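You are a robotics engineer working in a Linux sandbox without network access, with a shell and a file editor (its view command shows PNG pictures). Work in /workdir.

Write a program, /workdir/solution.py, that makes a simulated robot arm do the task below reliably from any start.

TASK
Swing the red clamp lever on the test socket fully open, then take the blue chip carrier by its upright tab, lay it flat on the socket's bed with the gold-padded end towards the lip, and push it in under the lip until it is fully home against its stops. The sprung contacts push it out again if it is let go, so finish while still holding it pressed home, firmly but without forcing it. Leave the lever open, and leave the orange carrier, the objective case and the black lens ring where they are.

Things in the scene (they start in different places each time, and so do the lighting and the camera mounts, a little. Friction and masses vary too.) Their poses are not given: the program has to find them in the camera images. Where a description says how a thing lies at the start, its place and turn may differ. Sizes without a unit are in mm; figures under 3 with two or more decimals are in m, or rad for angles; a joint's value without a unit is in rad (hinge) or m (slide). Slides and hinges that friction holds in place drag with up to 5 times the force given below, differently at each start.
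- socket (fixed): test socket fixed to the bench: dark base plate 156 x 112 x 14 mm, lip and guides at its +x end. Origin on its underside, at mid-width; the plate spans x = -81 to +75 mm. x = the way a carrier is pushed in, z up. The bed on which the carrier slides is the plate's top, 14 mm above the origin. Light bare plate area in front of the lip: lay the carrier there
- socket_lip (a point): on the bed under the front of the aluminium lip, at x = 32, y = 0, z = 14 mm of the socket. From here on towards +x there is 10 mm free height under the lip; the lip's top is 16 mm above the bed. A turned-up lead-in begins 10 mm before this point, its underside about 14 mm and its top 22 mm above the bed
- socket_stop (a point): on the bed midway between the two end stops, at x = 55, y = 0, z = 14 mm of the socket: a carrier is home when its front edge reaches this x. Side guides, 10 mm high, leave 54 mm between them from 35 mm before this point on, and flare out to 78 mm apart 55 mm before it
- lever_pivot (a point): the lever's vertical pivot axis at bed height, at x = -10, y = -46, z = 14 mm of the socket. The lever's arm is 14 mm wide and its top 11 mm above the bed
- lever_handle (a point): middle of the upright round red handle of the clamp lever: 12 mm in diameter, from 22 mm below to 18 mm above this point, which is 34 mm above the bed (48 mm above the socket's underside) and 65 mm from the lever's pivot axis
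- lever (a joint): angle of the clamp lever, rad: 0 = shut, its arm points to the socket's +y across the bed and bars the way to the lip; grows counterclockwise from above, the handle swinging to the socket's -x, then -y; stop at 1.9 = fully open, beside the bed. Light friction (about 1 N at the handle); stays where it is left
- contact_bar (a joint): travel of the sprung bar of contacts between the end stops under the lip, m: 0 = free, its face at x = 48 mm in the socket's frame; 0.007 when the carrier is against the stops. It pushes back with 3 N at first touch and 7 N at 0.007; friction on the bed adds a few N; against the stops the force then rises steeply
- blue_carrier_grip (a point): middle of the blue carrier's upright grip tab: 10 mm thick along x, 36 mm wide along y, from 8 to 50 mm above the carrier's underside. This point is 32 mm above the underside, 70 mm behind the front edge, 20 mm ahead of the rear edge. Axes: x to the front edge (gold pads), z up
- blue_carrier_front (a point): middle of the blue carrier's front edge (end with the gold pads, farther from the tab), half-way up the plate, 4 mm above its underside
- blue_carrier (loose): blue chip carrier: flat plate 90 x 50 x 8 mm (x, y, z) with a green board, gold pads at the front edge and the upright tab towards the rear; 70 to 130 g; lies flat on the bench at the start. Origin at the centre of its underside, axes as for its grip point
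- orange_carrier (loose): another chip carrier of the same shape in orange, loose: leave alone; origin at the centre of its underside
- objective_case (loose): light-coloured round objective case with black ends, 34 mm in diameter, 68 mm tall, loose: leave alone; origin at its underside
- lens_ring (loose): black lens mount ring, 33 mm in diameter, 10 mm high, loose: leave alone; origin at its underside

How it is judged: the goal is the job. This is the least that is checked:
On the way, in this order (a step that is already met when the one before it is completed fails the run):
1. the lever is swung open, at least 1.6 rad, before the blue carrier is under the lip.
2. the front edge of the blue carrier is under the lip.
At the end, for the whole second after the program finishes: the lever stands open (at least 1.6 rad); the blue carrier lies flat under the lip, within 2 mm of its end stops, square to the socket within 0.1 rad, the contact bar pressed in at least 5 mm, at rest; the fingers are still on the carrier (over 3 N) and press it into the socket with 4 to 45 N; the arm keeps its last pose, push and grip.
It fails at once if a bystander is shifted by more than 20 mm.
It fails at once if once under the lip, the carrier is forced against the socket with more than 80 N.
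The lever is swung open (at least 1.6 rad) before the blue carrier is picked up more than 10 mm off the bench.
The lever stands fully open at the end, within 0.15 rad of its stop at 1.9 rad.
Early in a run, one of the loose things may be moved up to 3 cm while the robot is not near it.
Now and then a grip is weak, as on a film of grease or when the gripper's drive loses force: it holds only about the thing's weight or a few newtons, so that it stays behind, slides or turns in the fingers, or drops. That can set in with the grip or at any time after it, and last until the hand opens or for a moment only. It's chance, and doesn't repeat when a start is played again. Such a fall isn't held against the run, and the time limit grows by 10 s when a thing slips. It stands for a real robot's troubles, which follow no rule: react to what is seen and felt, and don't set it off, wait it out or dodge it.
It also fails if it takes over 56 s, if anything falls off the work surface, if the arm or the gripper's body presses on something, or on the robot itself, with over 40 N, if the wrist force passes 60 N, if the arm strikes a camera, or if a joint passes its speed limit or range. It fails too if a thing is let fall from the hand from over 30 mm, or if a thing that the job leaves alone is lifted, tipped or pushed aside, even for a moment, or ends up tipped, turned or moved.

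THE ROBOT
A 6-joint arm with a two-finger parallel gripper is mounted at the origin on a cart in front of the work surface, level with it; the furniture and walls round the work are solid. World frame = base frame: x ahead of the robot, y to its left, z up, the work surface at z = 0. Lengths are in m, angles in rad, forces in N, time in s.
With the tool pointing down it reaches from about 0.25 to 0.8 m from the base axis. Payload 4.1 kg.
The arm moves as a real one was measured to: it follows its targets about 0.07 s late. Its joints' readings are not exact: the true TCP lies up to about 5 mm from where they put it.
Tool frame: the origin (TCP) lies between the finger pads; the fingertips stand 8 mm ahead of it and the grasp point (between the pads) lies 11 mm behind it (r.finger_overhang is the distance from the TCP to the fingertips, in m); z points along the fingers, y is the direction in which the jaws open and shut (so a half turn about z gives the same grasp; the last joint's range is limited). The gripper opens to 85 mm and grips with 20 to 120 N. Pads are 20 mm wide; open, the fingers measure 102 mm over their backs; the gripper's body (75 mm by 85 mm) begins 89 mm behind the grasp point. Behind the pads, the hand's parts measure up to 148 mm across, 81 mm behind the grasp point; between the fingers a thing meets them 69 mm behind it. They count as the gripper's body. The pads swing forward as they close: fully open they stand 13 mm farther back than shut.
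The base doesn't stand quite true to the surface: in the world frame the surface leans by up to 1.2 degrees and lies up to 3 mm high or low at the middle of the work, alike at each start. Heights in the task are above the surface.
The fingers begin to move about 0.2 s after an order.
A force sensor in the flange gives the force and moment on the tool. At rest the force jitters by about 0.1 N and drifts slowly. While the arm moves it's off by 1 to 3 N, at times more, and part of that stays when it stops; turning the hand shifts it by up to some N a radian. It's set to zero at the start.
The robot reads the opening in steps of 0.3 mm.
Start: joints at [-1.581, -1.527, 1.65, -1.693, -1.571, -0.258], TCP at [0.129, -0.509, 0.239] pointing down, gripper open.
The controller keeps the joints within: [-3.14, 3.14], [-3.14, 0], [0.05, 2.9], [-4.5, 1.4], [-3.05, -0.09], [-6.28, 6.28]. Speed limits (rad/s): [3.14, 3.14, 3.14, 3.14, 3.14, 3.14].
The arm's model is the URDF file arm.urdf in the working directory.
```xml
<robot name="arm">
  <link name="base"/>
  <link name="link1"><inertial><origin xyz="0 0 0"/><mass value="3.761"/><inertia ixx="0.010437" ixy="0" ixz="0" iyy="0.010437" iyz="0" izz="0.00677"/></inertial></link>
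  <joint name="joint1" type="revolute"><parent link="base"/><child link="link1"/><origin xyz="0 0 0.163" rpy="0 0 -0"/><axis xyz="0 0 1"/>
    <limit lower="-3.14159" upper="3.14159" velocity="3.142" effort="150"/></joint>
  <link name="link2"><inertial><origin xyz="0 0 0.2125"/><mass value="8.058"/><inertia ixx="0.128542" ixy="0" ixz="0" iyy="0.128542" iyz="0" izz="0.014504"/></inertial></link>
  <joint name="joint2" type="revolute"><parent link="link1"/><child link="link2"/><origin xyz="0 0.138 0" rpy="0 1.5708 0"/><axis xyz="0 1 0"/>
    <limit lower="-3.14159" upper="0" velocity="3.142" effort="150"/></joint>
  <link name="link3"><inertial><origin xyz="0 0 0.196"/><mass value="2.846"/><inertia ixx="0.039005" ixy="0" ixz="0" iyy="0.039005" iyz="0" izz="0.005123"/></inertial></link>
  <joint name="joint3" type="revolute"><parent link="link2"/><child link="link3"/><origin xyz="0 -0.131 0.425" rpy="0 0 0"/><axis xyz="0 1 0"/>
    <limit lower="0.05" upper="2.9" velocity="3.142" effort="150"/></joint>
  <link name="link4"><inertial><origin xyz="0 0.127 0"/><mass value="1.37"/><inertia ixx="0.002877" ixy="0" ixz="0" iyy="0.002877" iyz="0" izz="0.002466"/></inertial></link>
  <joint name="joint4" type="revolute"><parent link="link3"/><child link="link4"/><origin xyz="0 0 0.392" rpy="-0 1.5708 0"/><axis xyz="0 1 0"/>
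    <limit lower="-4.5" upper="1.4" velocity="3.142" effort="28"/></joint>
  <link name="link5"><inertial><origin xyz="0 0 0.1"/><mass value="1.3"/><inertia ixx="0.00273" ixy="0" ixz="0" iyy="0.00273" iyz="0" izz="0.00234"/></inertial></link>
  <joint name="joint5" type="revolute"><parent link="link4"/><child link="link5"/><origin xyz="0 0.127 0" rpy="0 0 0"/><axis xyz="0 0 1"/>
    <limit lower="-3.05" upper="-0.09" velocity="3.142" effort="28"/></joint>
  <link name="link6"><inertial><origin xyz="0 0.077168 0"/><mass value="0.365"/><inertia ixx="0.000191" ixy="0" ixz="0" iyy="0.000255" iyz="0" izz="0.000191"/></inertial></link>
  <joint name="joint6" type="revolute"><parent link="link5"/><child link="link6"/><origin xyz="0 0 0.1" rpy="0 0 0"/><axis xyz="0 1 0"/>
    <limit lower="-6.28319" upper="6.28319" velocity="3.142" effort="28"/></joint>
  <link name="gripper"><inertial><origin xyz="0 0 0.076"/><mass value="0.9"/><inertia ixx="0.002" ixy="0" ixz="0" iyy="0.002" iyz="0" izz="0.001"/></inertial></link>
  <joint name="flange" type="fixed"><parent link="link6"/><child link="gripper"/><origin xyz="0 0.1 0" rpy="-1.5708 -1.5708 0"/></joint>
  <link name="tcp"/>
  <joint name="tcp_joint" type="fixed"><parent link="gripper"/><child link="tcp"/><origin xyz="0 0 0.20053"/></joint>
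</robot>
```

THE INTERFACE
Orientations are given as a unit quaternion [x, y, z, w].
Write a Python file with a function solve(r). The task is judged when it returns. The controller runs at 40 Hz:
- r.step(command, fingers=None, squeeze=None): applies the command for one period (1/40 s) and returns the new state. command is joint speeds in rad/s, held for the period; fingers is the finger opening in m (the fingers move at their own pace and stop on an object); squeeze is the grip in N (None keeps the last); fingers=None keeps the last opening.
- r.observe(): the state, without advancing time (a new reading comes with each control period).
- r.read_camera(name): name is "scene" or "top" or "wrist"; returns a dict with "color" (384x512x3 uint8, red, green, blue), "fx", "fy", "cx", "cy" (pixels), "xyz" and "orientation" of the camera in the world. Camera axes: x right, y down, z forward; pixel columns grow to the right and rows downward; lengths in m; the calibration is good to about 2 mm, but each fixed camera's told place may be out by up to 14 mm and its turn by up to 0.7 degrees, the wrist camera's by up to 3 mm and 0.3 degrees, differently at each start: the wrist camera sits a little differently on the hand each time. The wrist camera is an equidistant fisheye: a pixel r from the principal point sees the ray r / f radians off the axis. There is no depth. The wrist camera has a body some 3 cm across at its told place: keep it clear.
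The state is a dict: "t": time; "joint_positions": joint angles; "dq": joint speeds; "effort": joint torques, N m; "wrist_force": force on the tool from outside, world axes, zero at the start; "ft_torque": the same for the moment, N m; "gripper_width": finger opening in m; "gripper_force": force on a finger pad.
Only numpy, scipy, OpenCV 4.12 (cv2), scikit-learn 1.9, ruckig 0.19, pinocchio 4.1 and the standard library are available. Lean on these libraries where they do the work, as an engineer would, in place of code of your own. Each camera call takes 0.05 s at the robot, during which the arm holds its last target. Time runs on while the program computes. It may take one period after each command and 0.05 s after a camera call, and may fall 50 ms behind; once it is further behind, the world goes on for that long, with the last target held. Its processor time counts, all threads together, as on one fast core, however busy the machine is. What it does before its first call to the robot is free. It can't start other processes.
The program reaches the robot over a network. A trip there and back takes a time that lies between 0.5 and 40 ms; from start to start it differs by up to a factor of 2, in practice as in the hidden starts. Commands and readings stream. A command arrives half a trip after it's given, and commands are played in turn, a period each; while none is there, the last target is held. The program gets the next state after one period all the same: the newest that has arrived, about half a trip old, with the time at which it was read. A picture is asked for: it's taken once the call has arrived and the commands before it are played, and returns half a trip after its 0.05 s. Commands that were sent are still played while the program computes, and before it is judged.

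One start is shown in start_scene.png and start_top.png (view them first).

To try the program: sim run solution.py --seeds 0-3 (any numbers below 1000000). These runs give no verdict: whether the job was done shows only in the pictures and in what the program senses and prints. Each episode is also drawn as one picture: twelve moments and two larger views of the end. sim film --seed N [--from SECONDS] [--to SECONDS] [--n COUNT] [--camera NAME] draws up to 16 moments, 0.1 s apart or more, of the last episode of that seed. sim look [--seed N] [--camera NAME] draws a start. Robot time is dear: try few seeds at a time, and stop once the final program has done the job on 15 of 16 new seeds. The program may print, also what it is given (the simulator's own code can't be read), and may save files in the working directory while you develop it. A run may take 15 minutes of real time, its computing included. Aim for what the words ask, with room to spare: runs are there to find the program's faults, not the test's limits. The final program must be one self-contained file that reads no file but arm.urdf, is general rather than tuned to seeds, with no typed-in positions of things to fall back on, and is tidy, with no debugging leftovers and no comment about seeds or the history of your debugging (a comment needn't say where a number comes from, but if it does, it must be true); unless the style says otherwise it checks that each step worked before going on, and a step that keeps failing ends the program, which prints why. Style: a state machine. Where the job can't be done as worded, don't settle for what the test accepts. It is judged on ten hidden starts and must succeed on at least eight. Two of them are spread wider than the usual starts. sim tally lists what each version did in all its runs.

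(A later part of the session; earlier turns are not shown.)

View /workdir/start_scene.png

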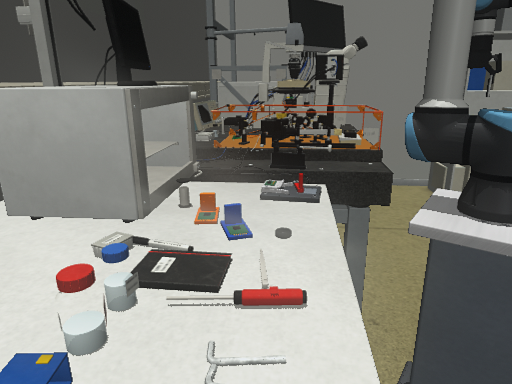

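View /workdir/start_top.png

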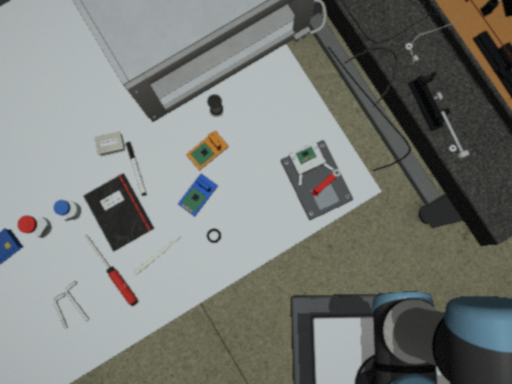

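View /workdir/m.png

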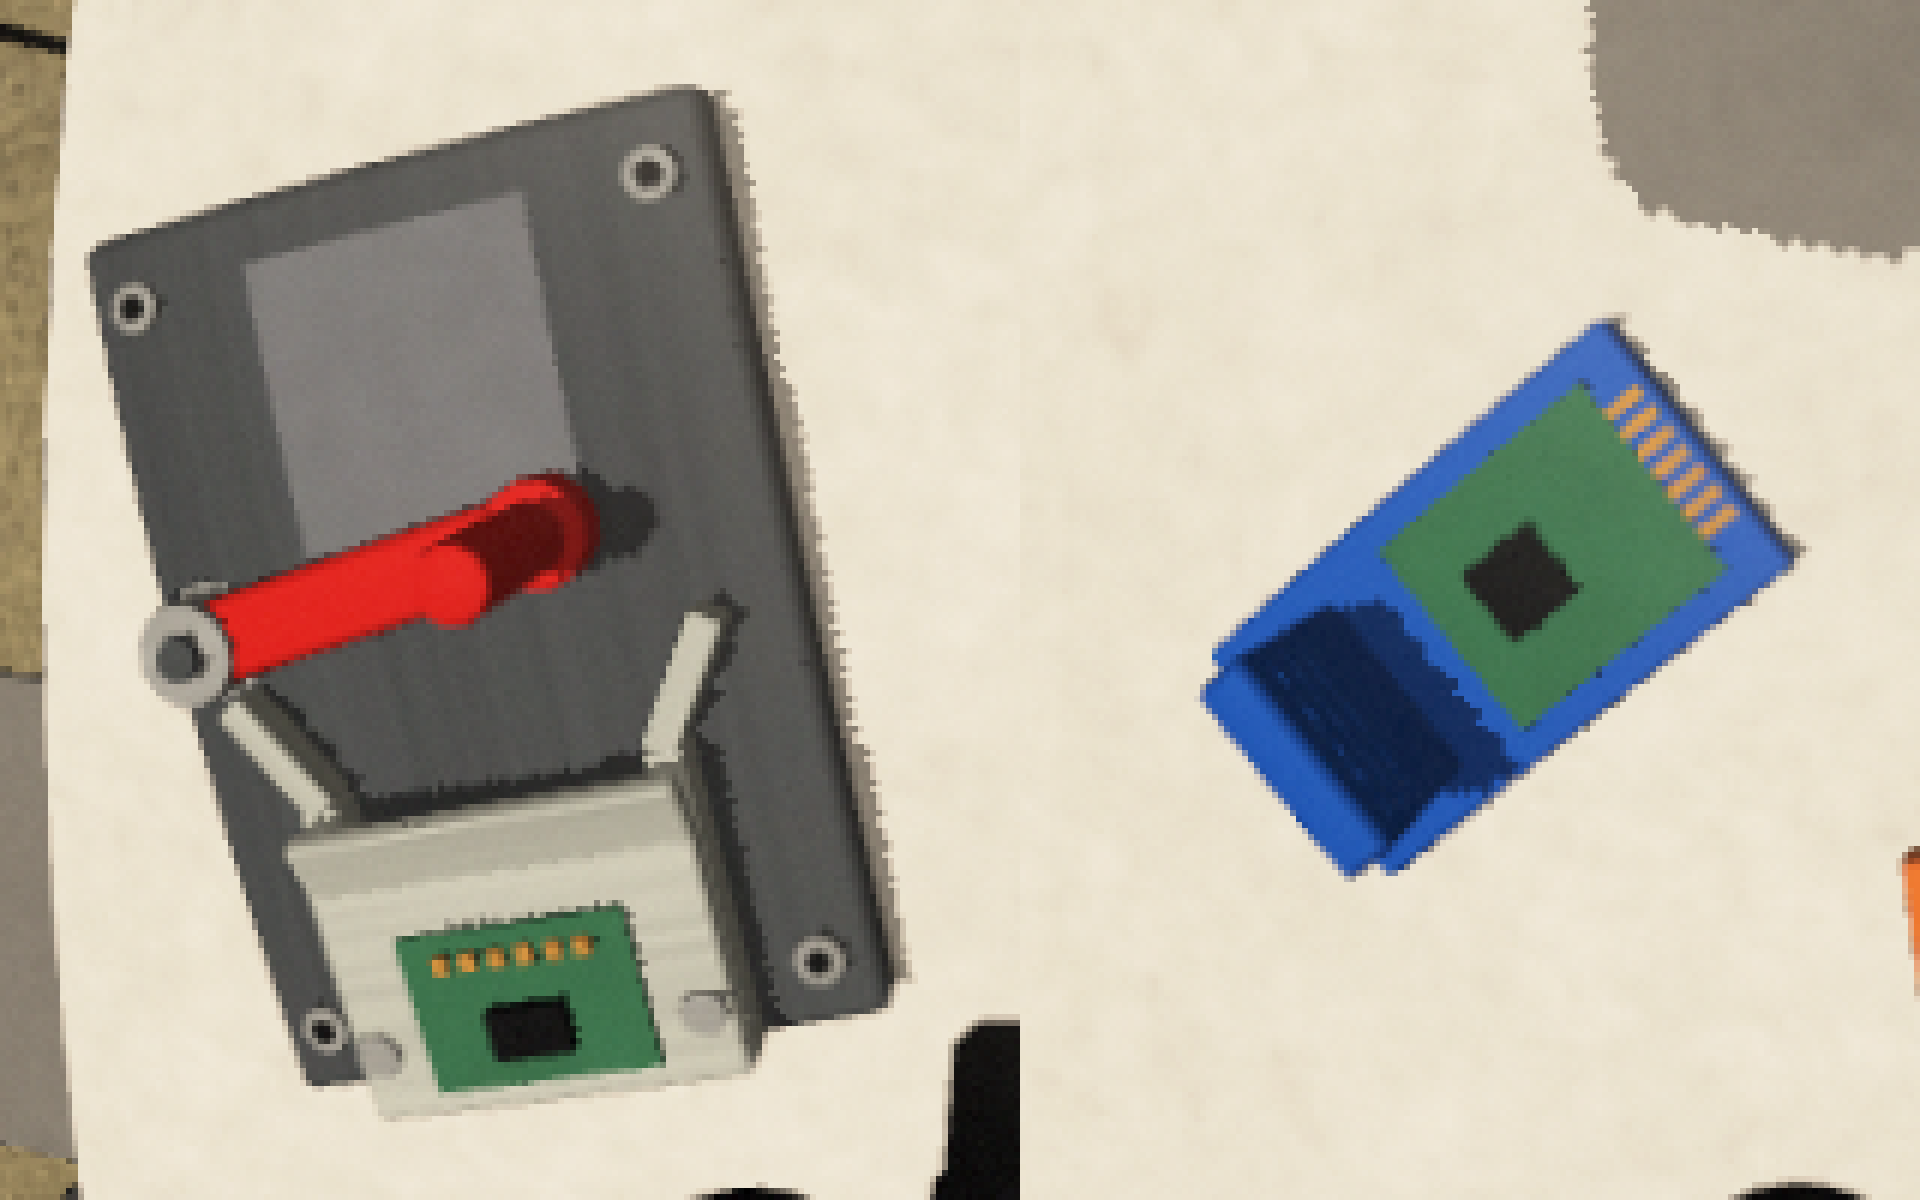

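```bash
cd /workdir; cat > m2.py <<'E'
import cv2,numpy as np,pickle
from scipy.spatial.transform import Rotation as Rot
from scipy.optimize import least_squares
o=pickle.load(open('d/p1_604475.pkl','rb'))
def proj(c,P):
    R=Rot.from_quat(c['orientation']).as_matrix();X=(P-c['xyz'])@R
    r=np.hypot(X[...,0],X[...,1]);k=np.arctan2(r,X[...,2])/r
    return np.stack([c['cx']+c['fx']*k*X[...,0],c['cy']+c['fy']*k*X[...,1]],-1)
def fit(c,M,px,x0):
    f=lambda x:np.r_[(proj(c,Rot.from_rotvec([x[4],x[5],0]).apply(Rot.from_euler('z',x[3]).apply(M))+x[:3])-px).ravel(),x[4:]*100]
    s=least_squares(f,x0);print(s.x,s.fun);return s.x
def rect(c,x,z,h,k):
    g=np.arange(-h*k,h*k)/k/1000;X,Y=np.meshgrid(g,-g);P=np.stack([X,Y,X*0+z],-1).reshape(-1,3)
    u=proj(c,Rot.from_rotvec([x[4],x[5],0]).apply(Rot.from_euler('z',x[3]).apply(P))+x[:3]).reshape(len(g),len(g),2).astype('f4')
    I=cv2.remap(c['color'][...,::-1].copy(),u[...,0],u[...,1],cv2.INTER_CUBIC);return I
px=np.array([[86,247],[700,80],[890,1010],[308,1087]])/6-.5+[80,80]
xs=fit(o[4],np.array([[-81,-56,13.5],[-81,56,7],[75,56,7],[75,-56,13.5]])/1000,px,[.5,.25,0,.9,0,0])
px=(np.array([[1605,317],[1800,560],[1350,880],[1200,697]])-[1020,0])/6-.5+[100,80]
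xc=fit(o[5],np.array([[45,25,7.5],[45,-25,7.5],[-30,-18,49.5],[-30,18,49.5]])/1000,px,[.45,.35,0,2.9,0,0])
cv2.imwrite('m.png',np.vstack([np.hstack([rect(o[4],xs,.014,100,5),rect(o[4],xs,.031,100,5)]),np.hstack([rect(o[5],xc,.008,50,10),rect(o[3],xc,.008,50,10)])]))
E
python m2.py
```

View /workdir/m.png

```text
[5.34278645e-01 1.53036229e-01 1.56487472e-04 8.32700248e-01
 1.00623521e-02 5.38298777e-03] [-1.19486355  0.13710145  1.23879692  1.10706666  0.47097946 -1.74055486
 -0.89011786  0.48356218  1.00623521  0.53829878]
[4.77539994e-01 3.34992634e-01 2.57116464e-03 2.87487256e+00
 8.64364463e-04 6.75708663e-04] [-0.02204167 -0.29773619 -0.39354743  0.33906773  0.56452879  0.40952064
 -0.17561161 -0.4570812   0.08643645  0.06757087]
```

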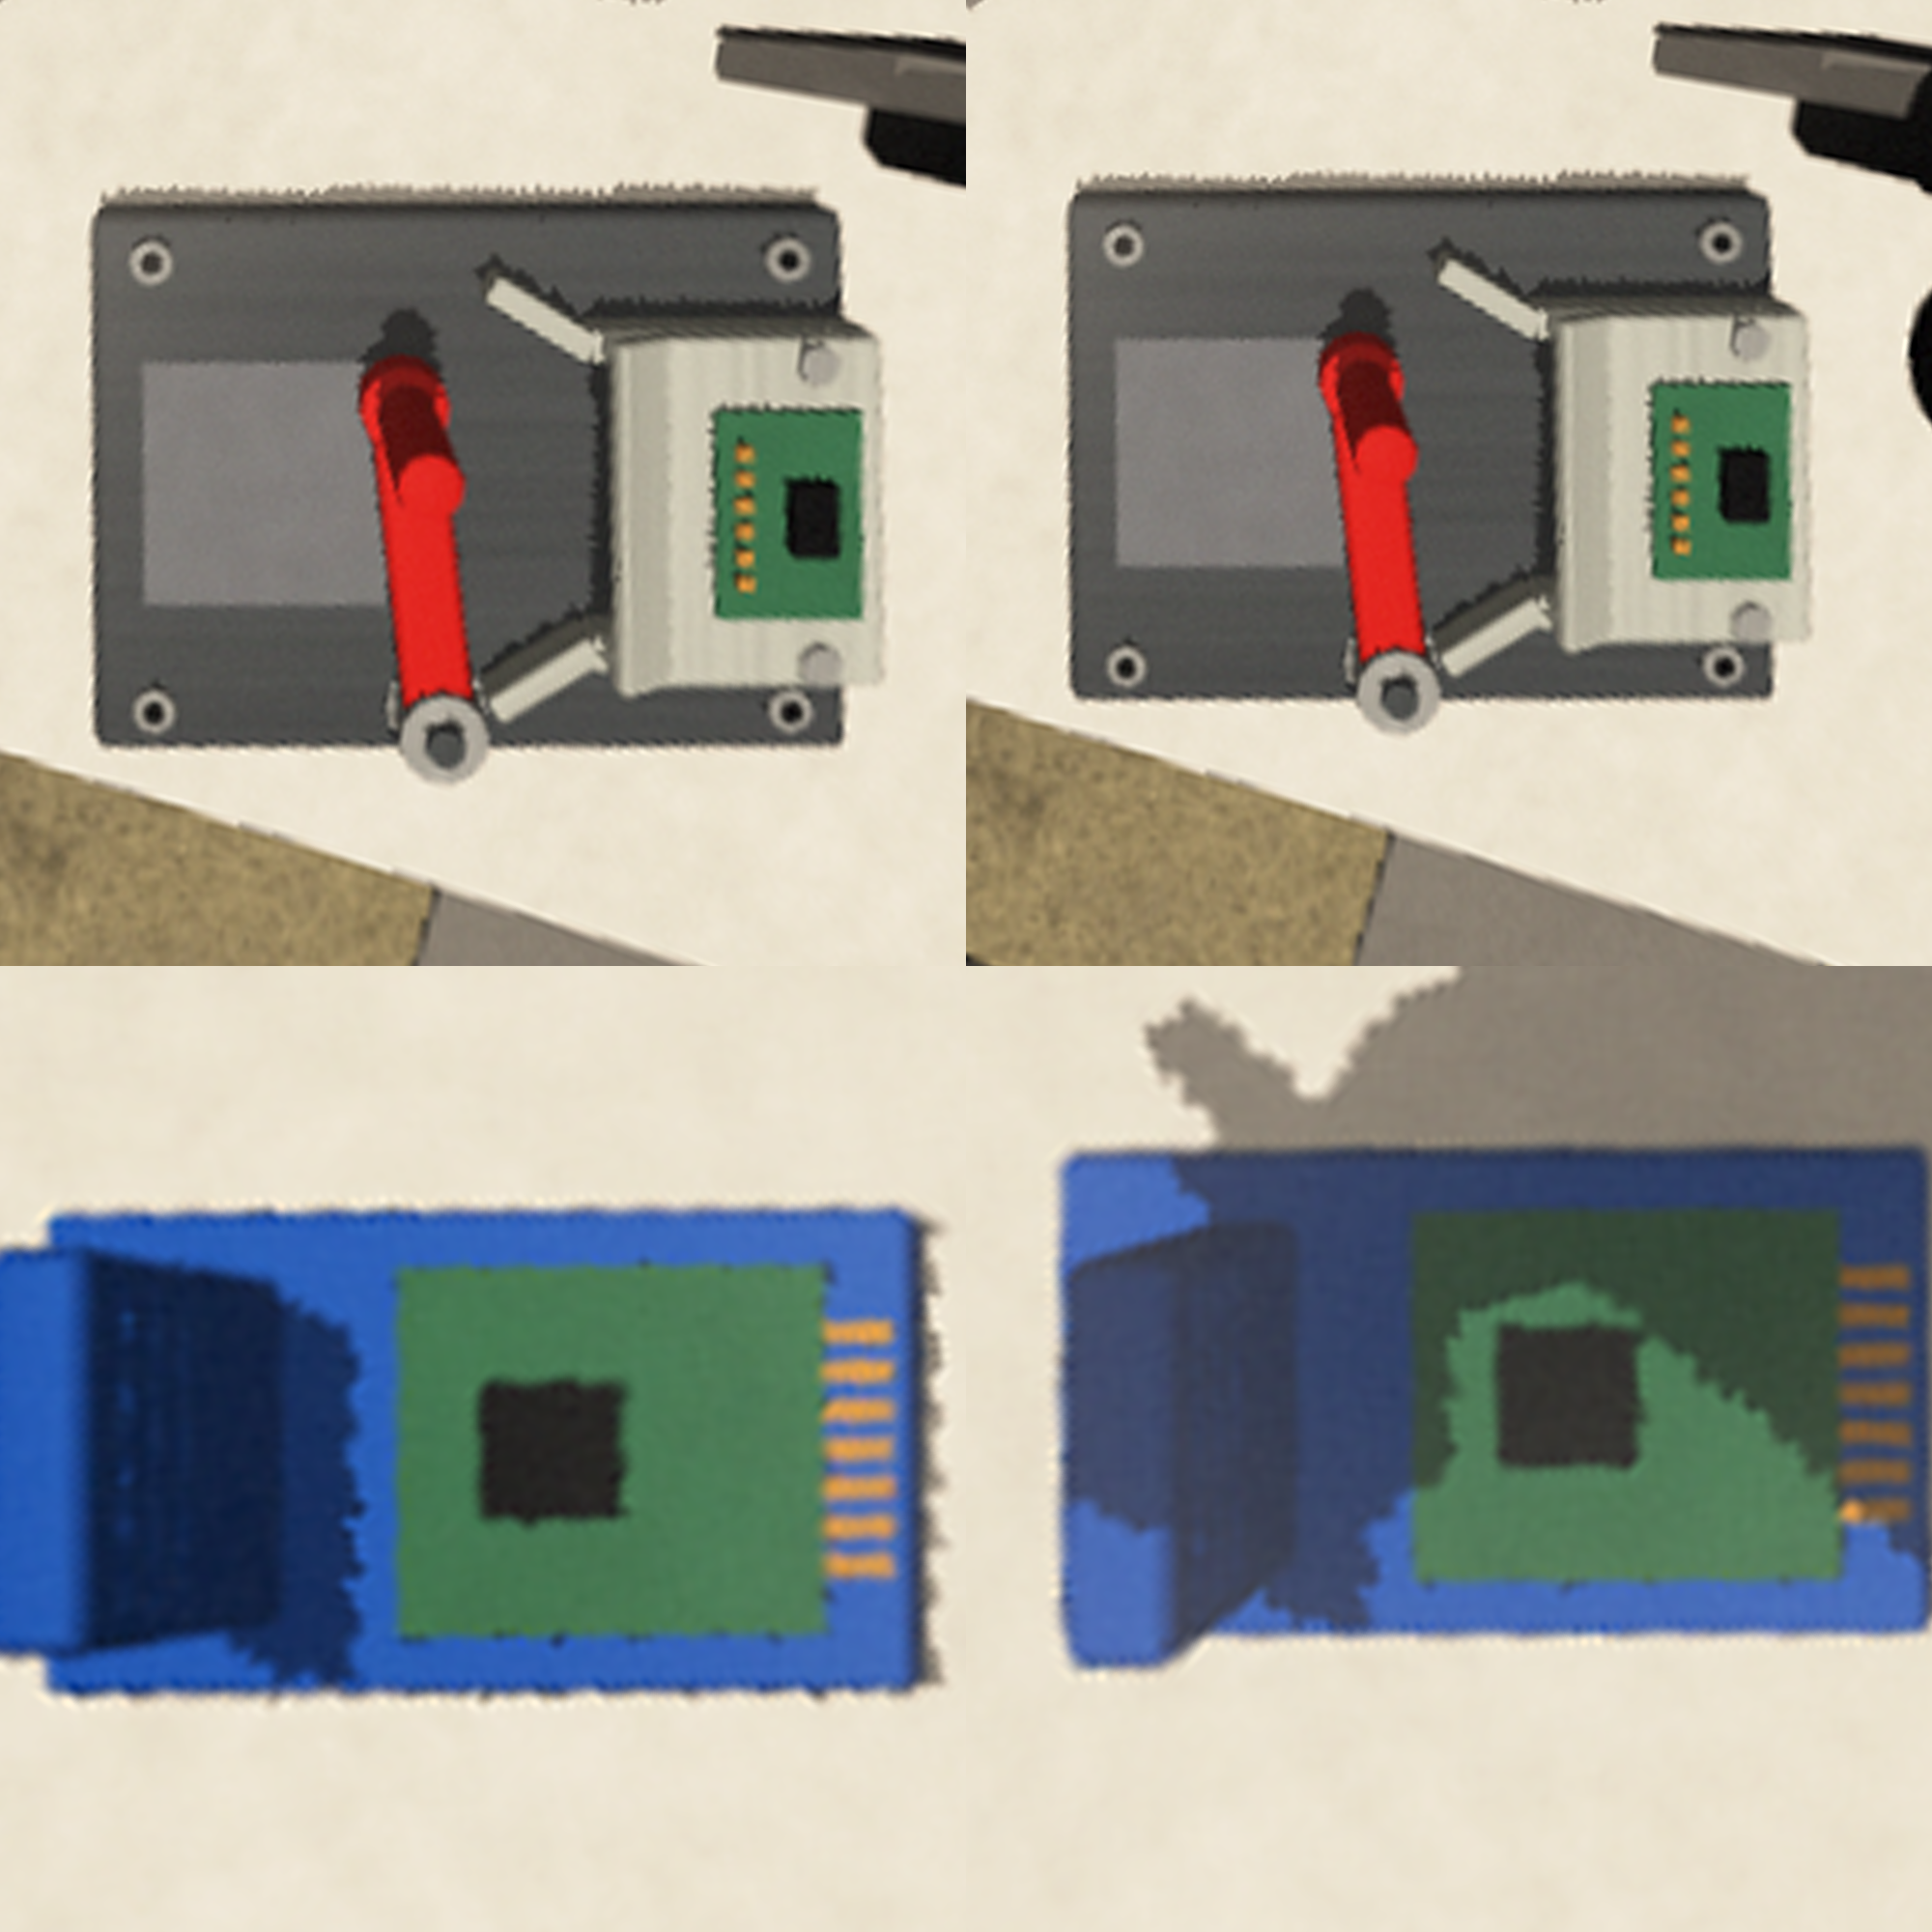

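```bash
cd /workdir; cat > solution.py <<'E'
"""Open the test socket's clamp lever, then push the blue chip carrier home.

A state machine (class Job) on top of two layers: Arm (guarded Cartesian motion) and a
model-based vision that fits the parts' edges in the wrist pictures. The top camera only
tells the hand where to look. Poses are pinocchio SE3s; lengths are in m.
"""
import itertools

import cv2
import numpy as np
import pinocchio as pin
from scipy.ndimage import map_coordinates
from scipy.optimize import least_squares
from scipy.spatial.transform import Rotation

MM = 1e-3
DT = 1 / 40
UP = np.array([0.0, 0.0, 1.0])

# Socket frame
BED = 14 * MM
STOP_X = 55 * MM
BAR_X = 48 * MM
LEAD_IN_X = 22 * MM
LAY_X = 10 * MM                 # where the carrier's front edge is laid down
PIVOT = np.array([-10, -46, 14]) * MM
LEVER_RADIUS = 65 * MM
HANDLE_RADIUS = 6 * MM
LEVER_STOP = 1.9

# Carrier frame
FRONT_X = 45 * MM
TAB_THICKNESS = 10 * MM
TAB_TCP = np.array([-25, 0, 22]) * MM      # TCP with the fingertips 6 mm above the plate
PLATE_CORNERS = np.array([[x, y, 0] for x in (-45, 45) for y in (-25, 25)]) * MM

# Handling
LEVER_OPENING = 30 * MM
TAB_OPENING = 36 * MM
SQUEEZE = 80.0
PRESS = 20.0
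COLLISION = 25.0
LOOK_HEIGHT = 0.12              # TCP above the bench for pictures and empty moves
CARRY_HEIGHT = 0.082            # carrier's underside; the tallest loose thing is 68 mm
MAX_FAULTS = 4                  # per step


# --------------------------------------------------------------------------- geometry

def frame(position=(0, 0, 0), yaw=0.0):
    return pin.SE3(pin.exp3(UP * yaw), np.array(position, dtype=float))


def apply(pose, points):
    return points @ pose.rotation.T + pose.translation


def unit(vectors):
    return vectors / np.linalg.norm(vectors, axis=-1, keepdims=True)


def tilt_of(pose):
    return np.arccos(np.clip(pose.rotation[2, 2], -1, 1))


def yaw_of(pose):
    r = pose.rotation
    return np.arctan2(r[1, 0] - r[0, 1], r[0, 0] + r[1, 1])


def raised(pose, height):
    return frame(UP * height) * pose


def corner_shift(a, b):
    """The farthest that a corner of the carrier moves between two of its poses."""
    return np.linalg.norm(apply(a, PLATE_CORNERS) - apply(b, PLATE_CORNERS), axis=1).max()


def grid(xs, ys, z):
    return np.array([[x, y, z] for x in xs for y in ys]) * MM


# The hand pointing down with its jaws along x and its camera on the +y side.
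HAND_DOWN = pin.SE3(np.array([[0.0, 1, 0], [1, 0, 0], [0, 0, -1]]), np.zeros(3))
GRASP = frame(TAB_TCP) * HAND_DOWN


# --------------------------------------------------------------------------- vision

class View:
    """One picture with its camera model and colour maps."""

    COLOUR_THRESHOLD = {"red": 0.5, "green": 0.1, "blue": 0.2}

    def __init__(self, shot, fisheye, blinds=()):
        self.fisheye = fisheye
        self.blinds = blinds    # (pose, box) of the things that stand in front of the camera
        self.focal = np.array([shot["fx"], shot["fy"]])
        self.centre = np.array([shot["cx"], shot["cy"]])
        self.pose = pin.SE3(Rotation.from_quat(shot["orientation"]).as_matrix(),
                            np.array(shot["xyz"], dtype=float))
        planes = cv2.split(cv2.GaussianBlur(shot["color"].astype(np.float32), (0, 0), 0.6))
        self.peak = np.maximum.reduce(planes)
        light = 100 * np.log(sum(planes) / 3 + 20)
        self.level = {"light": light, "dark": -light}
        self.mask = {}
        for i, (name, threshold) in enumerate(self.COLOUR_THRESHOLD.items()):
            self.level[name] = planes[i] - np.maximum(planes[i - 1], planes[i - 2])
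            self.mask[name] = np.float32(self.level[name] > threshold * (planes[i] + 15))

    def project(self, points):
        local = (points - self.pose.translation) @ self.pose.rotation
        off_axis = np.hypot(local[..., 0], local[..., 1]) + 1e-12
        scale = np.arctan2(off_axis, local[..., 2]) / off_axis if self.fisheye else 1 / local[..., 2]
        return self.centre + self.focal * local[..., :2] * scale[..., None]

    def point_at_height(self, pixel, height):
        xy = (pixel - self.centre) / self.focal
        angle = np.linalg.norm(xy)
        local = np.r_[xy * np.sinc(angle / np.pi), np.cos(angle)] if self.fisheye else np.r_[xy, 1]
        ray = self.pose.rotation @ local
        return self.pose.translation + ray * (height - self.pose.translation[2]) / ray[2]

    @staticmethod
    def sample(image, pixels):
        return map_coordinates(image, [pixels[..., 1], pixels[..., 0]], order=1, mode="nearest")

    def share(self, colour, points):
        """The share of the points (last axis but one) that show the colour."""
        return self.sample(self.mask[colour], self.project(points)).mean(axis=-1)

    def blobs(self, colour, min_area):
        _, _, stats, centres = cv2.connectedComponentsWithStats(np.uint8(self.mask[colour]))
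        return centres[1:][stats[1:, cv2.CC_STAT_AREA] >= min_area]

    def unobstructed(self, points, boxes):
        """Which points lie in the picture and behind none of the (pose, box) pairs."""
        pixels = self.project(points)
        free = np.all((pixels > 3) & (pixels < np.array(self.peak.shape[::-1]) - 4), axis=1)
        for pose, box in (*boxes, *self.blinds):
            eye = pose.actInv(self.pose.translation)
            hits = (box[:, None] - eye) / (apply(pose.inverse(), points) - eye + 1e-12)
            enter, leave = hits.min(axis=0).max(axis=1), hits.max(axis=0).min(axis=1)
            free &= (enter > leave) | (leave < 0) | (enter > 1)
        return free

    def find_edges(self, kind, pixels, normals, reach):
        """Offsets along the normals to where `kind` ends; NaN where there is no such edge."""
        offsets = np.arange(-reach - 2, reach + 2.1, 0.5)
        lines = pixels[:, None] + offsets[:, None] * normals[:, None]
        level = self.sample(self.level[kind], lines)
        drop = level[:, 2:-6] - level[:, 6:-2]
        usable = self.sample(self.peak, lines[:, 8:]) > 22      # the hand itself is black
        if kind in self.mask:
            inside = self.sample(self.mask[kind], lines) > 0.5
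            usable &= inside[:, :-8] & ~inside[:, 8:]
        else:
            usable &= self.sample(self.peak, lines[:, :-8]) > 22
        offsets = offsets[4:-4]
        score = drop * usable * (1 - 0.4 * np.abs(offsets) / reach)
        rows = np.arange(len(pixels))
        best = score.argmax(axis=1)
        inner = np.clip(best, 1, len(offsets) - 2)
        before, at, after = (drop[rows, inner + k] for k in (-1, 0, 1))
        fraction = 0.5 * (after - before) / np.maximum(2 * at - before - after, 1e-6)
        found = (score[rows, best] > 8) & (best == inner)
        return np.where(found, offsets[inner] + 0.5 * np.clip(fraction, -1, 1), np.nan)


def box_mm(x, y, z):
    return np.array([x, y, z], dtype=float).T * MM


class Shape:
    """The edges of a part: outlines of bevelled boxes, and rectangles marked on level faces."""

    SPACING = 3 * MM
    BEVEL = 1.2 * MM

    def __init__(self, solids, marks, board_centre):
        self.solids = solids    # (kind or None, box); None only hides what is behind it
        self.marks = marks      # (kind, flat box, sides as (axis, end))
        self.board_centre = np.array(board_centre) * MM

    def _edge(self, box, along, ends):
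        """Sample points on the box edge that runs along an axis at the given (axis, end)s."""
        stations = np.arange(box[0, along] + self.SPACING, box[1, along] - 2 * MM, self.SPACING)
        points = np.tile(box[0], (len(stations), 1))
        points[:, along] = stations
        for axis, end in ends:
            points[:, axis] = box[end, axis]
        return points

    def edges(self, eye):
        """Yield (kind, points, tangent, outward direction, own box) as seen from `eye`."""
        axes = np.eye(3)
        for kind, box, sides in self.marks:
            for axis, end in sides:
                points = self._edge(box, 1 - axis, [(axis, end)])
                yield kind, points, axes[1 - axis], axes[axis] * (2 * end - 1), None
        for kind, box in self.solids:
            facing = np.array([eye < box[0], eye > box[1]])
            for along, i, j in itertools.product(range(3), (0, 1), (0, 1)):
                a, b = (along + 1) % 3, (along + 2) % 3
                if kind is None or facing[i, a] == facing[j, b]:
                    continue
                points = self._edge(box, along, [(a, i), (b, j)])
                if len(points):
                    corner = axes[a] * (2 * i - 1) + axes[b] * (2 * j - 1)
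                    outward = unit(np.cross(axes[along], points[0] - eye))
                    outward *= np.sign(outward @ corner)
                    yield kind, points + self.BEVEL * (outward - corner), axes[along], outward, box

    def match(self, view, pose, reach):
        """Pair the visible model edges with image edges: (points, normals, targets, expected)."""
        edges = list(self.edges(pose.actInv(view.pose.translation)))
        edge_of = np.repeat(np.arange(len(edges)), [len(edge[1]) for edge in edges])
        points = np.vstack([edge[1] for edge in edges])
        kinds, tangents, outwards = (np.array([edge[k] for edge in edges])[edge_of] for k in (0, 2, 3))
        visible = view.unobstructed(apply(pose, points), [])
        for _, box in self.solids:
            own = np.array([edge[4] is box for edge in edges])[edge_of]
            eye = pose.actInv(view.pose.translation)
            sight = unit(points - eye)
            # An outline is also lost where another part of the same colour lies behind it.
            probes = np.where(kinds[:, None] == "blue", points + 0.1 * sight, points - MM * sight)
            visible &= own | view.unobstructed(apply(pose, probes), [(pose, box)])
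        points, kinds, tangents, outwards = (a[visible] for a in (points, kinds, tangents, outwards))
        pixels = view.project(apply(pose, points))
        normals = unit(view.project(apply(pose, points + MM * tangents)) - pixels)[:, ::-1] * [1, -1]
        outside = view.project(apply(pose, points + MM * outwards)) - pixels
        normals *= np.sign((normals * outside).sum(axis=1))[:, None]
        offsets = np.full(len(points), np.nan)
        for kind in set(kinds):
            rows = kinds == kind
            offsets[rows] = view.find_edges(kind, pixels[rows], normals[rows], reach)
        found = ~np.isnan(offsets)
        targets = (pixels * normals).sum(axis=1) + offsets
        return points[found], normals[found], targets[found], len(points)

    def fit(self, views, guess, spread, reaches=(10, 6, 4, 3, 2)):
        """Refine a pose; `spread` is the guess's uncertainty along and about its own axes.

        Returns the pose and the share of the visible edges that agree with the pictures.
        """
        spread = np.array(spread)

        def moved(x):
            return guess * pin.SE3(pin.exp3(x[3:]), x[:3])

        def errors(x):
            pose = moved(x)
            return np.concatenate([(view.project(apply(pose, points)) * normals).sum(axis=1) - targets
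                                   for view, (points, normals, targets, _) in zip(views, matches)])

        def residuals(x, scale):
            error = errors(x) / scale
            return np.r_[np.sign(error) * np.sqrt(np.log1p(error ** 2)), x / spread / scale]

        x = np.zeros(6)
        for reach in reaches:
            matches = [self.match(view, moved(x), reach) for view in views]
            if sum(len(match[0]) for match in matches) < 20:
                return guess, 0.0
            x = least_squares(residuals, x, args=(reach / 3,), method="lm",
                              x_scale=[MM] * 3 + [0.02] * 3, ftol=1e-3).x
        return moved(x), np.sum(np.abs(errors(x)) < 0.9) / sum(match[3] for match in matches)

    def candidates(self, view, score, base_height):
        """Level poses, best first: each green blob taken for the board, at its best turn."""
        found = []
        turns = Rotation.from_rotvec(np.arange(0, 2 * np.pi, 0.05)[:, None] * UP).as_matrix()
        for pixel in view.blobs("green", 60):
            board = view.point_at_height(pixel, base_height + self.board_centre[2])
            scores = score(view, lambda p: (p - self.board_centre) @ turns.transpose(0, 2, 1) + board)
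            turn = turns[scores.argmax()]
            found.append((scores.max(), pin.SE3(turn, board - turn @ self.board_centre)))
        return [pose for value, pose in sorted(found, key=lambda c: -c[0]) if value > 0.4]


ALL_SIDES = [(0, 0), (0, 1), (1, 0), (1, 1)]
SOCKET = Shape(
    solids=[("dark", box_mm((-81, 75), (-56, 56), (0, 14))),
            (None, box_mm((20, 77), (-37, 37), (16, 31)))],
    marks=[("light", box_mm((-71, -30), (-25, 25), (14, 14)), [(0, 0), (1, 0), (1, 1)]),
           ("green", box_mm((42, 70), (-20, 20), (31.5, 31.5)), ALL_SIDES)],
    board_centre=(56, 0, 31.5))
CARRIER = Shape(
    solids=[("blue", box_mm((-45, 45), (-25, 25), (0, 8))),
            ("blue", box_mm((-30, -20), (-18, 18), (8, 50)))],
    marks=[("green", box_mm((-9, 35), (-19, 19), (8.3, 8.3)), ALL_SIDES)],
    board_centre=(13, 0, 8.3))


def socket_score(view, place):
    """How much a placing looks like the socket: a dark plate in light surroundings, with red on it."""
    plate = np.vstack([grid(range(-75, 71, 10), (-50, 50), 14), grid([-76], range(-40, 41, 10), 14)])
    around = np.vstack([grid(range(-75, 71, 10), (-66, 66), 0), grid([-91], range(-40, 41, 10), 0)])
    inner, outer = (view.sample(view.level["light"], view.project(place(p))) for p in (plate, around))
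    contrast = np.clip((outer - inner) / 60, -1, 1).mean(axis=-1)
    lever = view.share("red", place(grid(range(-70, 1, 5), range(-70, 26, 5), 25)))
    return contrast * (lever > 0.02)


def carrier_score(view, place):
    """How much a placing looks like the blue carrier: a blue rim and rear, with no blue beyond."""
    body = np.vstack([grid(range(-40, 41, 5), (-22, 22), 8), grid((-40, -30, -15), (-15, 0, 15), 8)])
    around = grid(range(-10, 46, 5), (-31, 31), 4)
    return view.share("blue", place(body)) - 0.5 * view.share("blue", place(around))


def lever_frame(angle):
    """In the socket's frame: origin on the bed under the handle, +y away from the pivot."""
    return frame(PIVOT, angle) * frame([0, LEVER_RADIUS, 0])


def lever_angle(view, socket):
    """The angle at which the lever's model covers the red best, or None if it doesn't fit."""
    arm = np.vstack([grid((-6, -4, 4, 6), range(-48, -3, 4), 11), grid((-5, 0, 5), [0], 52)])
    beside = grid((-9.5, 9.5), range(-48, -19, 4), 11)
    angles = np.arange(-0.2, LEVER_STOP + 0.25, 0.01)
    poses = [socket * lever_frame(angle) for angle in angles]
    scores = (view.share("red", np.array([apply(pose, arm) for pose in poses]))
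              - 0.3 * view.share("red", np.array([apply(pose, beside) for pose in poses])))
    return angles[scores > scores.max() - 0.04].mean() if scores.max() > 0.5 else None


# --------------------------------------------------------------------------- motion

class Fault(Exception):
    """A step didn't work; `retry` is the state that deals with it (None: nothing can)."""

    def __init__(self, reason, retry=None):
        super().__init__(reason)
        self.retry = retry


def ease(duration):
    """Minimum-jerk progress from 0 to 1, one value per control period."""
    u = np.linspace(0, 1, max(2, int(np.ceil(duration / DT))) + 1)[1:]
    return u ** 3 * (10 - 15 * u + 6 * u ** 2)


class Arm:
    """Streams tool poses to the robot as joint speeds."""

    MAX_JOINT_SPEED = 2.6

    def __init__(self, robot):
        self.robot = robot
        self.model = pin.buildModelFromUrdf("arm.urdf")
        self.data = self.model.createData()
        self.tcp = self.model.getFrameId("tcp")
        self.state = robot.observe()
        self.target = np.array(self.state["joint_positions"], dtype=float)
        self.force_zero = np.zeros(3)

    @property
    def pose(self):
        """The commanded tool pose."""
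        return self.forward(self.target)

    @property
    def force(self):
        return self.state["wrist_force"] - self.force_zero

    @property
    def width(self):
        return self.state["gripper_width"]

    def forward(self, joints):
        pin.framesForwardKinematics(self.model, self.data, joints)
        return self.data.oMf[self.tcp].copy()

    def inverse(self, pose, joints):
        joints = joints.copy()
        for _ in range(60):
            error = pin.log6(self.forward(joints).actInv(pose)).vector
            if np.abs(error).max() < 1e-6:
                return joints
            jacobian = pin.computeFrameJacobian(self.model, self.data, joints, self.tcp)
            change = np.linalg.solve(jacobian, error)
            joints += change / max(1, np.abs(change).max() / 0.3)
        raise Fault("a pose is out of the arm's reach")

    def step(self, joints, **gripper):
        speed = (joints - self.target) / DT
        speed /= max(1, np.abs(speed).max() / self.MAX_JOINT_SPEED)
        self.target = self.target + speed * DT
        self.state = self.robot.step(speed, **gripper)

    def step_to(self, pose):
        self.step(self.inverse(pose, self.target))

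    def wait(self, duration):
        for _ in range(round(duration / DT)):
            self.step(self.target)

    def tare(self):
        self.wait(0.15)
        readings = []
        for _ in range(4):
            self.wait(DT)
            readings.append(self.state["wrist_force"])
        self.force_zero = np.mean(readings, axis=0)

    def set_fingers(self, width, squeeze=None, wait=True):
        self.step(self.target, fingers=width, squeeze=squeeze)
        if wait:
            self.wait(0.3)
            for _ in range(20):
                before = self.width
                self.wait(0.1)
                if abs(self.width - before) < 0.4 * MM:
                    break

    def follow(self, path, duration, limit=COLLISION, stop=None):
        """Follow path(0..1). Returns False if it ends early, on a force above `limit` or on stop()."""
        start_force = self.force
        for u in ease(duration):
            self.step_to(path(u))
            if np.linalg.norm(self.force - start_force) > limit or (stop and stop()):
                return False
        return True

    def move(self, goal, speed=0.25, **guards):
        """Move in a straight line, turning the way that keeps the last joint within its range."""
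        start = self.pose
        turn = goal * start.inverse()
        spin = yaw_of(turn)
        if abs(self.target[5] - spin) > 5.4:
            spin -= 2 * np.pi * np.sign(spin)
        lean = pin.log3(turn.rotation @ pin.exp3(-spin * UP))
        shift = goal.translation - start.translation
        duration = 0.25 + max(np.linalg.norm(shift) / speed, abs(spin) / 1.3, np.linalg.norm(lean) / 0.8)
        return self.follow(lambda u: pin.SE3(pin.exp3(u * lean) @ pin.exp3(u * spin * UP) @ start.rotation,
                                             start.translation + u * shift), duration, **guards)

    def creep(self, velocity, distance, stop):
        """Move slowly until stop(); returns False if the distance runs out first."""
        start = self.pose
        for i in range(int(distance / np.linalg.norm(velocity) / DT)):
            self.step_to(frame(velocity * DT * (i + 1)) * start)
            if stop():
                return True
        return False

    def swing_to(self, goal):
        """Turn about the base to a far pose, drawn in and raised on the way."""
        start = self.pose
        ends = np.array([start.translation, goal.translation])
        bearings = np.arctan2(ends[:, 1], ends[:, 0])
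        radii = np.hypot(ends[:, 0], ends[:, 1])
        sweep = bearings[1] - bearings[0]
        spin = sweep + yaw_of(frame(yaw=-sweep) * goal * start.inverse())

        def path(u):
            arch = 4 * u * (1 - u)
            bearing = bearings[0] + u * sweep
            radius = radii[0] + u * (radii[1] - radii[0]) - 0.13 * arch
            height = ends[0, 2] + u * (ends[1, 2] - ends[0, 2]) + 0.14 * arch
            return pin.SE3(pin.exp3(u * spin * UP) @ start.rotation,
                           np.array([radius * np.cos(bearing), radius * np.sin(bearing), height]))

        return self.follow(path, 0.6 + max(abs(sweep) / 0.85, abs(spin - sweep) / 1.2))

    def look(self):
        """Come to rest and take a wrist picture."""
        self.wait(0.15)
        half = self.width / MM / 2
        pads = [box_mm((-14, 14), y, (-45, 11)) for y in ((half - 3, half + 11), (-half - 11, 3 - half))]
        hand = box_mm((-24, 24), (-80, 80), (-200, -45))
        return View(self.robot.read_camera("wrist"), True, [(self.pose, box) for box in (*pads, hand)])


# --------------------------------------------------------------------------- the job

class Job:
    """The state machine. Each state does one step, checks it and returns the next state."""

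    def __init__(self, robot):
        self.robot = robot
        self.arm = Arm(robot)
        self.socket = None
        self.carrier = None     # where it was last seen or let go
        self.in_hand = None     # the carrier in the tool's frame while it is gripped
        self.lever = None

    def run(self):
        state, faults = self.survey, {}
        while state:
            name = state.__name__
            try:
                state = state()
            except Fault as fault:
                faults[name] = faults.get(name, 0) + 1
                self.say(f"{name} failed: {fault}")
                if fault.retry is None or faults[name] >= MAX_FAULTS:
                    self.say("giving up")
                    return
                state = fault.retry

    def say(self, text):
        print(f"[{self.arm.state['t']:5.1f} s] {text}")

    # ---- helpers

    def height_of(self, pose):
        """Height above the bench, whose plane is the socket's underside."""
        return self.socket.actInv(pose.translation)[2]

    def at_height(self, pose, height):
        return raised(pose, height - self.height_of(pose))

    def levelled(self, pose, height):
        local = self.socket.actInv(pose)
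        return self.socket * frame([*local.translation[:2], height], yaw_of(local))

    def travel(self, goal):
        """Move the empty hand, rising clear of everything first."""
        if self.height_of(self.arm.pose) < LOOK_HEIGHT - 0.025:
            self.arm.move(self.at_height(self.arm.pose, LOOK_HEIGHT - 0.02), speed=0.2)
        if not self.arm.move(goal):
            self.arm.move(raised(self.arm.pose, 0.02))
            raise Fault("the arm ran into something")

    def socket_viewpoint(self):
        return self.socket * frame([-0.005, -0.04, LOOK_HEIGHT]) * HAND_DOWN

    def carrier_at(self, front_x):
        """The carrier flat on the bed and in line with the guides."""
        return self.socket * frame([front_x - FRONT_X, 0, BED])

    def on_bed(self, carrier):
        """Whether the carrier lies so that it can be slid into the guides."""
        local = self.socket.actInv(carrier)
        front = local.act(np.array([FRONT_X, 0, 0]))
        return (tilt_of(local) < 0.07 and abs(local.translation[2] - BED) < 4 * MM
                and abs(yaw_of(local)) < 0.2 and abs(front[1]) < 8 * MM and -0.015 < front[0] < 0.06)

    def held(self):
        return abs(self.arm.width - TAB_THICKNESS) < 2.5 * MM

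    def gripped_firmly(self):
        return self.held() and self.arm.state["gripper_force"] > 0.3 * SQUEEZE

    def see_in_hand(self, in_hand):
        """The carrier's pose in the tool's frame, or None. The pads only let it slide and roll."""
        view, tool = self.arm.look(), self.arm.pose
        pose, quality = CARRIER.fit([view], tool * in_hand, [3 * MM, 0.01, 0.004, 0.05, 0.01, 0.02])
        self.say(f"in hand: agreement {quality:.2f}, moved {corner_shift(tool * in_hand, pose) / MM:.1f} mm")
        return tool.actInv(pose) if quality > 0.55 else None

    def check_hold(self):
        """Raise a fault unless the carrier still sits in the fingers as it was gripped."""
        seen = self.see_in_hand(self.in_hand) if self.held() else None
        if seen is None or corner_shift(seen, self.in_hand) > 3 * MM or not self.gripped_firmly():
            raise Fault("the carrier slipped in the fingers", self.put_down)

    def see_carrier(self, views, guesses):
        """The best fit from any of the guesses, or None. It may lean on something after a fall."""
        for leans in ([(0, 0)], [(0.35, 0), (-0.35, 0), (0, 0.35), (0, -0.35)]):
            fits = []
            for guess, (roll, pitch) in itertools.product(guesses, leans):
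                board = frame(CARRIER.board_centre)
                lean = board * pin.SE3(pin.exp3(np.array([roll, pitch, 0.0])), np.zeros(3)) * board.inverse()
                pose, _ = CARRIER.fit(views, guess * lean, [0.02, 0.02, 0.01, 0.1, 0.1, 0.3], (12, 8, 6))
                fits.append(CARRIER.fit(views, pose, [0.02, 0.02, 0.02, 0.2, 0.2, 0.3], (6, 4, 3, 2)))
            pose, quality = max(fits, key=lambda fit: fit[1], default=(None, 0))
            if quality > 0.65:
                return pose
        return None

    def settled(self, views, carrier):
        """The carrier's pose refitted flat on the bench or on the bed, if that is where it lies."""
        for height in (0, BED):
            if tilt_of(self.socket.actInv(carrier)) < 0.07 and abs(self.height_of(carrier) - height) < 5 * MM:
                return CARRIER.fit(views, self.levelled(carrier, height),
                                   [0.01, 0.01, 0.3 * MM, 1e-4, 1e-4, 0.1], (4, 3, 2))[0]
        return carrier

    # ---- states

    def survey(self):
        """Find the socket and the carrier roughly from above, and go to the socket."""
        view = View(self.robot.read_camera("top"), False)
        sockets = SOCKET.candidates(view, socket_score, 0)
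        carriers = CARRIER.candidates(view, carrier_score, 0)
        if not sockets or not carriers:
            raise Fault("the top camera doesn't show the socket and the blue carrier", self.survey)
        self.socket, self.carrier = sockets[0], carriers[0]
        if not self.arm.swing_to(frame([-0.02, 0, 0]) * raised(self.socket_viewpoint(), 0.04)):
            raise Fault("the arm ran into something")
        return self.locate_socket

    def locate_socket(self):
        """Measure the socket in two wrist pictures, and correct the top camera's error with it."""
        rough = self.socket
        views = [self.arm.look()]
        guesses = SOCKET.candidates(views[0], socket_score, 0)
        fits = [SOCKET.fit(views, guess, [0.02, 0.02, 0.005, 0.02, 0.02, 0.2]) for guess in guesses]
        pose, quality = max(fits, key=lambda fit: fit[1], default=(None, 0))
        if quality < 0.5:
            self.travel(raised(frame(-0.02 * self.arm.pose.rotation[:, 0]) * self.arm.pose, 0.02))
            raise Fault("the wrist camera doesn't show the socket", self.locate_socket)
        self.socket = pose
        self.carrier = frame(pose.translation - rough.translation) * self.carrier
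        self.travel(self.socket_viewpoint())
        views.append(self.arm.look())
        self.socket, quality = SOCKET.fit(views, frame(pose.translation, yaw_of(pose)),
                                          [0.01, 0.01, 0.01, 0.02, 0.02, 0.1], (5, 3, 2, 2))
        if quality < 0.5:
            raise Fault("the two pictures of the socket disagree", self.locate_socket)
        self.say(f"socket at {self.socket.translation.round(4)}, turned {yaw_of(self.socket):.3f} rad")
        return self.check_lever

    def check_lever(self):
        self.travel(self.socket_viewpoint())
        self.lever = lever_angle(self.arm.look(), self.socket)
        if self.lever is None:
            raise Fault("the lever can't be seen", self.check_lever)
        self.say(f"lever at {self.lever:.2f} rad")
        if self.lever > LEVER_STOP - 0.07:
            return self.locate_carrier
        if self.lever > 0.6:
            raise Fault("the lever isn't fully open", self.open_lever)
        return self.open_lever

    def open_lever(self):
        """Take the handle loosely between the pads and lead it round to its stop."""
        arm = self.arm
        play = LEVER_OPENING / 2 - HANDLE_RADIUS

        def hand(angle, lead=0.0):
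            return self.socket * lever_frame(angle) * frame([-lead, 0, 37 * MM]) * HAND_DOWN

        arm.set_fingers(LEVER_OPENING, wait=False)
        self.travel(raised(hand(self.lever), 0.045))
        if not arm.move(hand(self.lever), speed=0.06, limit=10):
            raise Fault("the fingers met something on the way to the handle", self.check_lever)
        start, near_stop = self.lever, max(self.lever, LEVER_STOP - 0.12)
        if not arm.follow(lambda u: hand(start + u * (near_stop - start), min(1, 8 * u) * play),
                          0.9 + (near_stop - start) / 1.1, limit=22):
            arm.move(frame(0.004 * arm.pose.rotation[:, 1]) * arm.pose)
            raise Fault("the lever jammed", self.check_lever)
        arm.tare()
        angle, stopped = near_stop, False
        while not stopped and angle < LEVER_STOP + 0.15:
            angle += 0.16 * DT
            arm.step_to(hand(angle, play))
            stopped = arm.force @ arm.pose.rotation[:, 1] > 7
        arm.move(hand(angle), speed=0.05)
        if not stopped:
            raise Fault("the lever's stop wasn't felt", self.check_lever)
        return self.check_lever

    def locate_carrier(self):
        """Find the carrier from above its last known place, then measure it from above its tab."""
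        arm = self.arm
        arm.set_fingers(TAB_OPENING, wait=False)
        views = []
        for height in (LOOK_HEIGHT + 0.03, LOOK_HEIGHT - 0.02):
            self.travel(self.at_height(self.levelled(self.carrier, 0) * GRASP, height))
            views.append(arm.look())
            if len(views) == 1:
                guesses = CARRIER.candidates(views[0], carrier_score, self.socket.translation[2])
            else:
                guesses = [self.carrier]
            pose = self.see_carrier(views, guesses)
            if pose is None:
                raise Fault("the carrier isn't seen where it was expected", self.search_carrier)
            self.carrier = pose
        self.carrier = self.settled(views, self.carrier)
        local = self.socket.actInv(self.carrier)
        self.say(f"carrier at {local.translation.round(4)} of the socket, turned {yaw_of(local):.2f} rad, "
                 f"leaning {tilt_of(local):.2f} rad")
        return self.grasp

    def search_carrier(self):
        """Look at the whole work area from high up."""
        middle = (self.socket.translation + self.carrier.translation) / 2
        self.travel(frame(0.85 * middle + 0.25 * UP, yaw_of(self.carrier)) * HAND_DOWN)
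        view = self.arm.look()
        blobs = view.blobs("blue", 150)
        if not len(blobs):
            raise Fault("the carrier is lost")
        places = [view.point_at_height(pixel, middle[2] + 0.02) for pixel in blobs]
        place = min(places, key=lambda p: np.linalg.norm(p - self.carrier.translation))
        self.carrier = frame(place, yaw_of(self.carrier) + 0.6)
        return self.locate_carrier

    def grasp(self):
        """Close the jaws on the tab's broad faces, so that a pad and not friction takes the push."""
        arm = self.arm
        goal = self.carrier * GRASP
        if not (arm.move(goal * frame([0, 0, -0.05]), limit=12) and arm.move(goal, speed=0.08, limit=10)):
            arm.move(arm.pose * frame([0, 0, -0.03]))
            raise Fault("the fingers met something on the way to the tab", self.locate_carrier)
        arm.set_fingers(0.0, SQUEEZE)
        self.in_hand = arm.pose.actInv(self.carrier)
        seen = self.see_in_hand(self.in_hand) if self.gripped_firmly() else None
        if seen is None:
            raise Fault(f"no firm grip on the tab ({arm.width / MM:.1f} mm, "
                        f"{arm.state['gripper_force']:.0f} N)", self.release)
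        self.in_hand = seen
        return self.push if self.on_bed(self.carrier) else self.lift

    def lift(self):
        """Lift a little and see that the carrier has come along."""
        if not self.arm.move(raised(self.arm.pose, 0.012), speed=0.05, limit=15):
            raise Fault("the carrier is caught", self.put_down)
        self.check_hold()
        return self.carry

    def carry(self):
        arm = self.arm
        over_bed = self.carrier_at(LAY_X)
        for carrier in (self.at_height(self.levelled(self.carrier, 0), CARRY_HEIGHT),
                        self.at_height(over_bed, CARRY_HEIGHT), raised(over_bed, 0.014)):
            arrived = arm.move(carrier * self.in_hand.inverse(), speed=0.2, stop=lambda: arm.width < 5 * MM)
            if not arrived:
                raise Fault("the carrier was lost or met something", self.put_down)
        self.check_hold()
        return self.lay

    def lay(self):
        """Lower the carrier until the bed is felt."""
        arm = self.arm
        arm.move(raised(self.carrier_at(LAY_X), 4 * MM) * self.in_hand.inverse(), speed=0.05, limit=8)
        arm.tare()
        if not arm.creep(-0.008 * UP, 9 * MM, lambda: arm.force[2] > 3):
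            raise Fault("the bed wasn't felt", self.release)
        self.say(f"laid down, {(self.height_of(arm.pose * self.in_hand) - BED) / MM:.1f} mm from where expected")
        return self.push

    def push(self):
        """Slide the carrier home, yielding to the bed and the guides, and build up the pressing force."""
        arm = self.arm
        raise Fault("todo")

    def put_down(self):
        """After a slip: lower whatever is still in the fingers until it is borne."""
        return self.release

    def release(self):
        self.carrier = self.arm.pose * self.in_hand
        self.in_hand = None
        self.arm.set_fingers(TAB_OPENING)
        return self.locate_carrier


def solve(r):
    Job(r).run()
E
cat > t1.py <<'E'
from solution import *
import pickle,time
o=pickle.load(open('d/p1_604475.pkl','rb'))
def show(p): return p.translation.round(4),pin.rpy.matrixToRpy(p.rotation).round(3)
for i in (0,2,3,4,5):
    t=time.time();v=View(o[i],i>0);print(i,time.time()-t)
    for S,sc in((SOCKET,socket_score),(CARRIER,carrier_score)):
        t=time.time();c=S.candidates(v,sc,0);t1=time.time()-t
        for g in c:
            t=time.time();p,q=S.fit([v],g,[.02,.02,.01,.05,.05,.2]);print(' ',sc.__name__,show(g),show(p),round(q,2),round(t1,3),round(time.time()-t,3), lever_angle(v,p) if S is SOCKET else '')
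E
python t1.py
```

```text
0 0.008076906204223633
  socket_score (array([0.5138, 0.1685, 0.    ]), array([ 0. , -0. ,  0.8])) (array([ 0.5154,  0.1682, -0.0125]), array([0.05 , 0.003, 0.825])) 0.99 0.013 0.019 0.11500000000000027
  carrier_score (array([ 0.4353,  0.3592, -0.    ]), array([ 0.  , -0.  ,  2.85])) (array([ 0.4376,  0.3592, -0.0047]), array([0.007, 0.025, 2.861])) 0.93 0.003 0.014 
2 0.0057942867279052734
  socket_score (array([0.5232, 0.143 , 0.    ]), array([ 0. , -0. ,  0.9])) (array([ 0.53  ,  0.1502, -0.0015]), array([0.023, 0.003, 0.838])) 0.86 0.012 0.018 0.11000000000000026
  carrier_score (array([ 0.4707,  0.3326, -0.    ]), array([ 0. , -0. ,  2.9])) (array([ 4.730e-01,  3.324e-01, -2.000e-04]), array([-0.032, -0.023,  2.887])) 0.96 0.003 0.015 
3 0.004120588302612305
  carrier_score (array([ 0.4701,  0.3317, -0.    ]), array([ 0. , -0. ,  2.9])) (array([0.4713, 0.3309, 0.0032]), array([-0.023,  0.022,  2.878])) 0.99 0.003 0.015 
4 0.0031261444091796875
  socket_score (array([0.5344, 0.153 , 0.    ]), array([ 0.  , -0.  ,  0.85])) (array([ 0.5342,  0.1533, -0.0007]), array([ 0.026, -0.005,  0.838])) 0.95 0.012 0.016 0.12000000000000027
  carrier_score (array([ 0.4693,  0.336 , -0.    ]), array([ 0.  , -0.  ,  2.85])) (array([0.4764, 0.3336, 0.0048]), array([-0.012,  0.01 ,  2.879])) 0.62 0.003 0.015 
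5 0.0036160945892333984
  socket_score (array([0.5369, 0.1532, 0.    ]), array([ 0. , -0. ,  0.9])) (array([ 0.5367,  0.1532, -0.0018]), array([ 0.012, -0.014,  0.839])) 0.96 0.021 0.017 0.09000000000000025
  carrier_score (array([ 0.4764,  0.3351, -0.    ]), array([ 0.  , -0.  ,  2.85])) (array([0.478 , 0.3352, 0.0019]), array([-0.018, -0.015,  2.88 ])) 0.96 0.004 0.018
```

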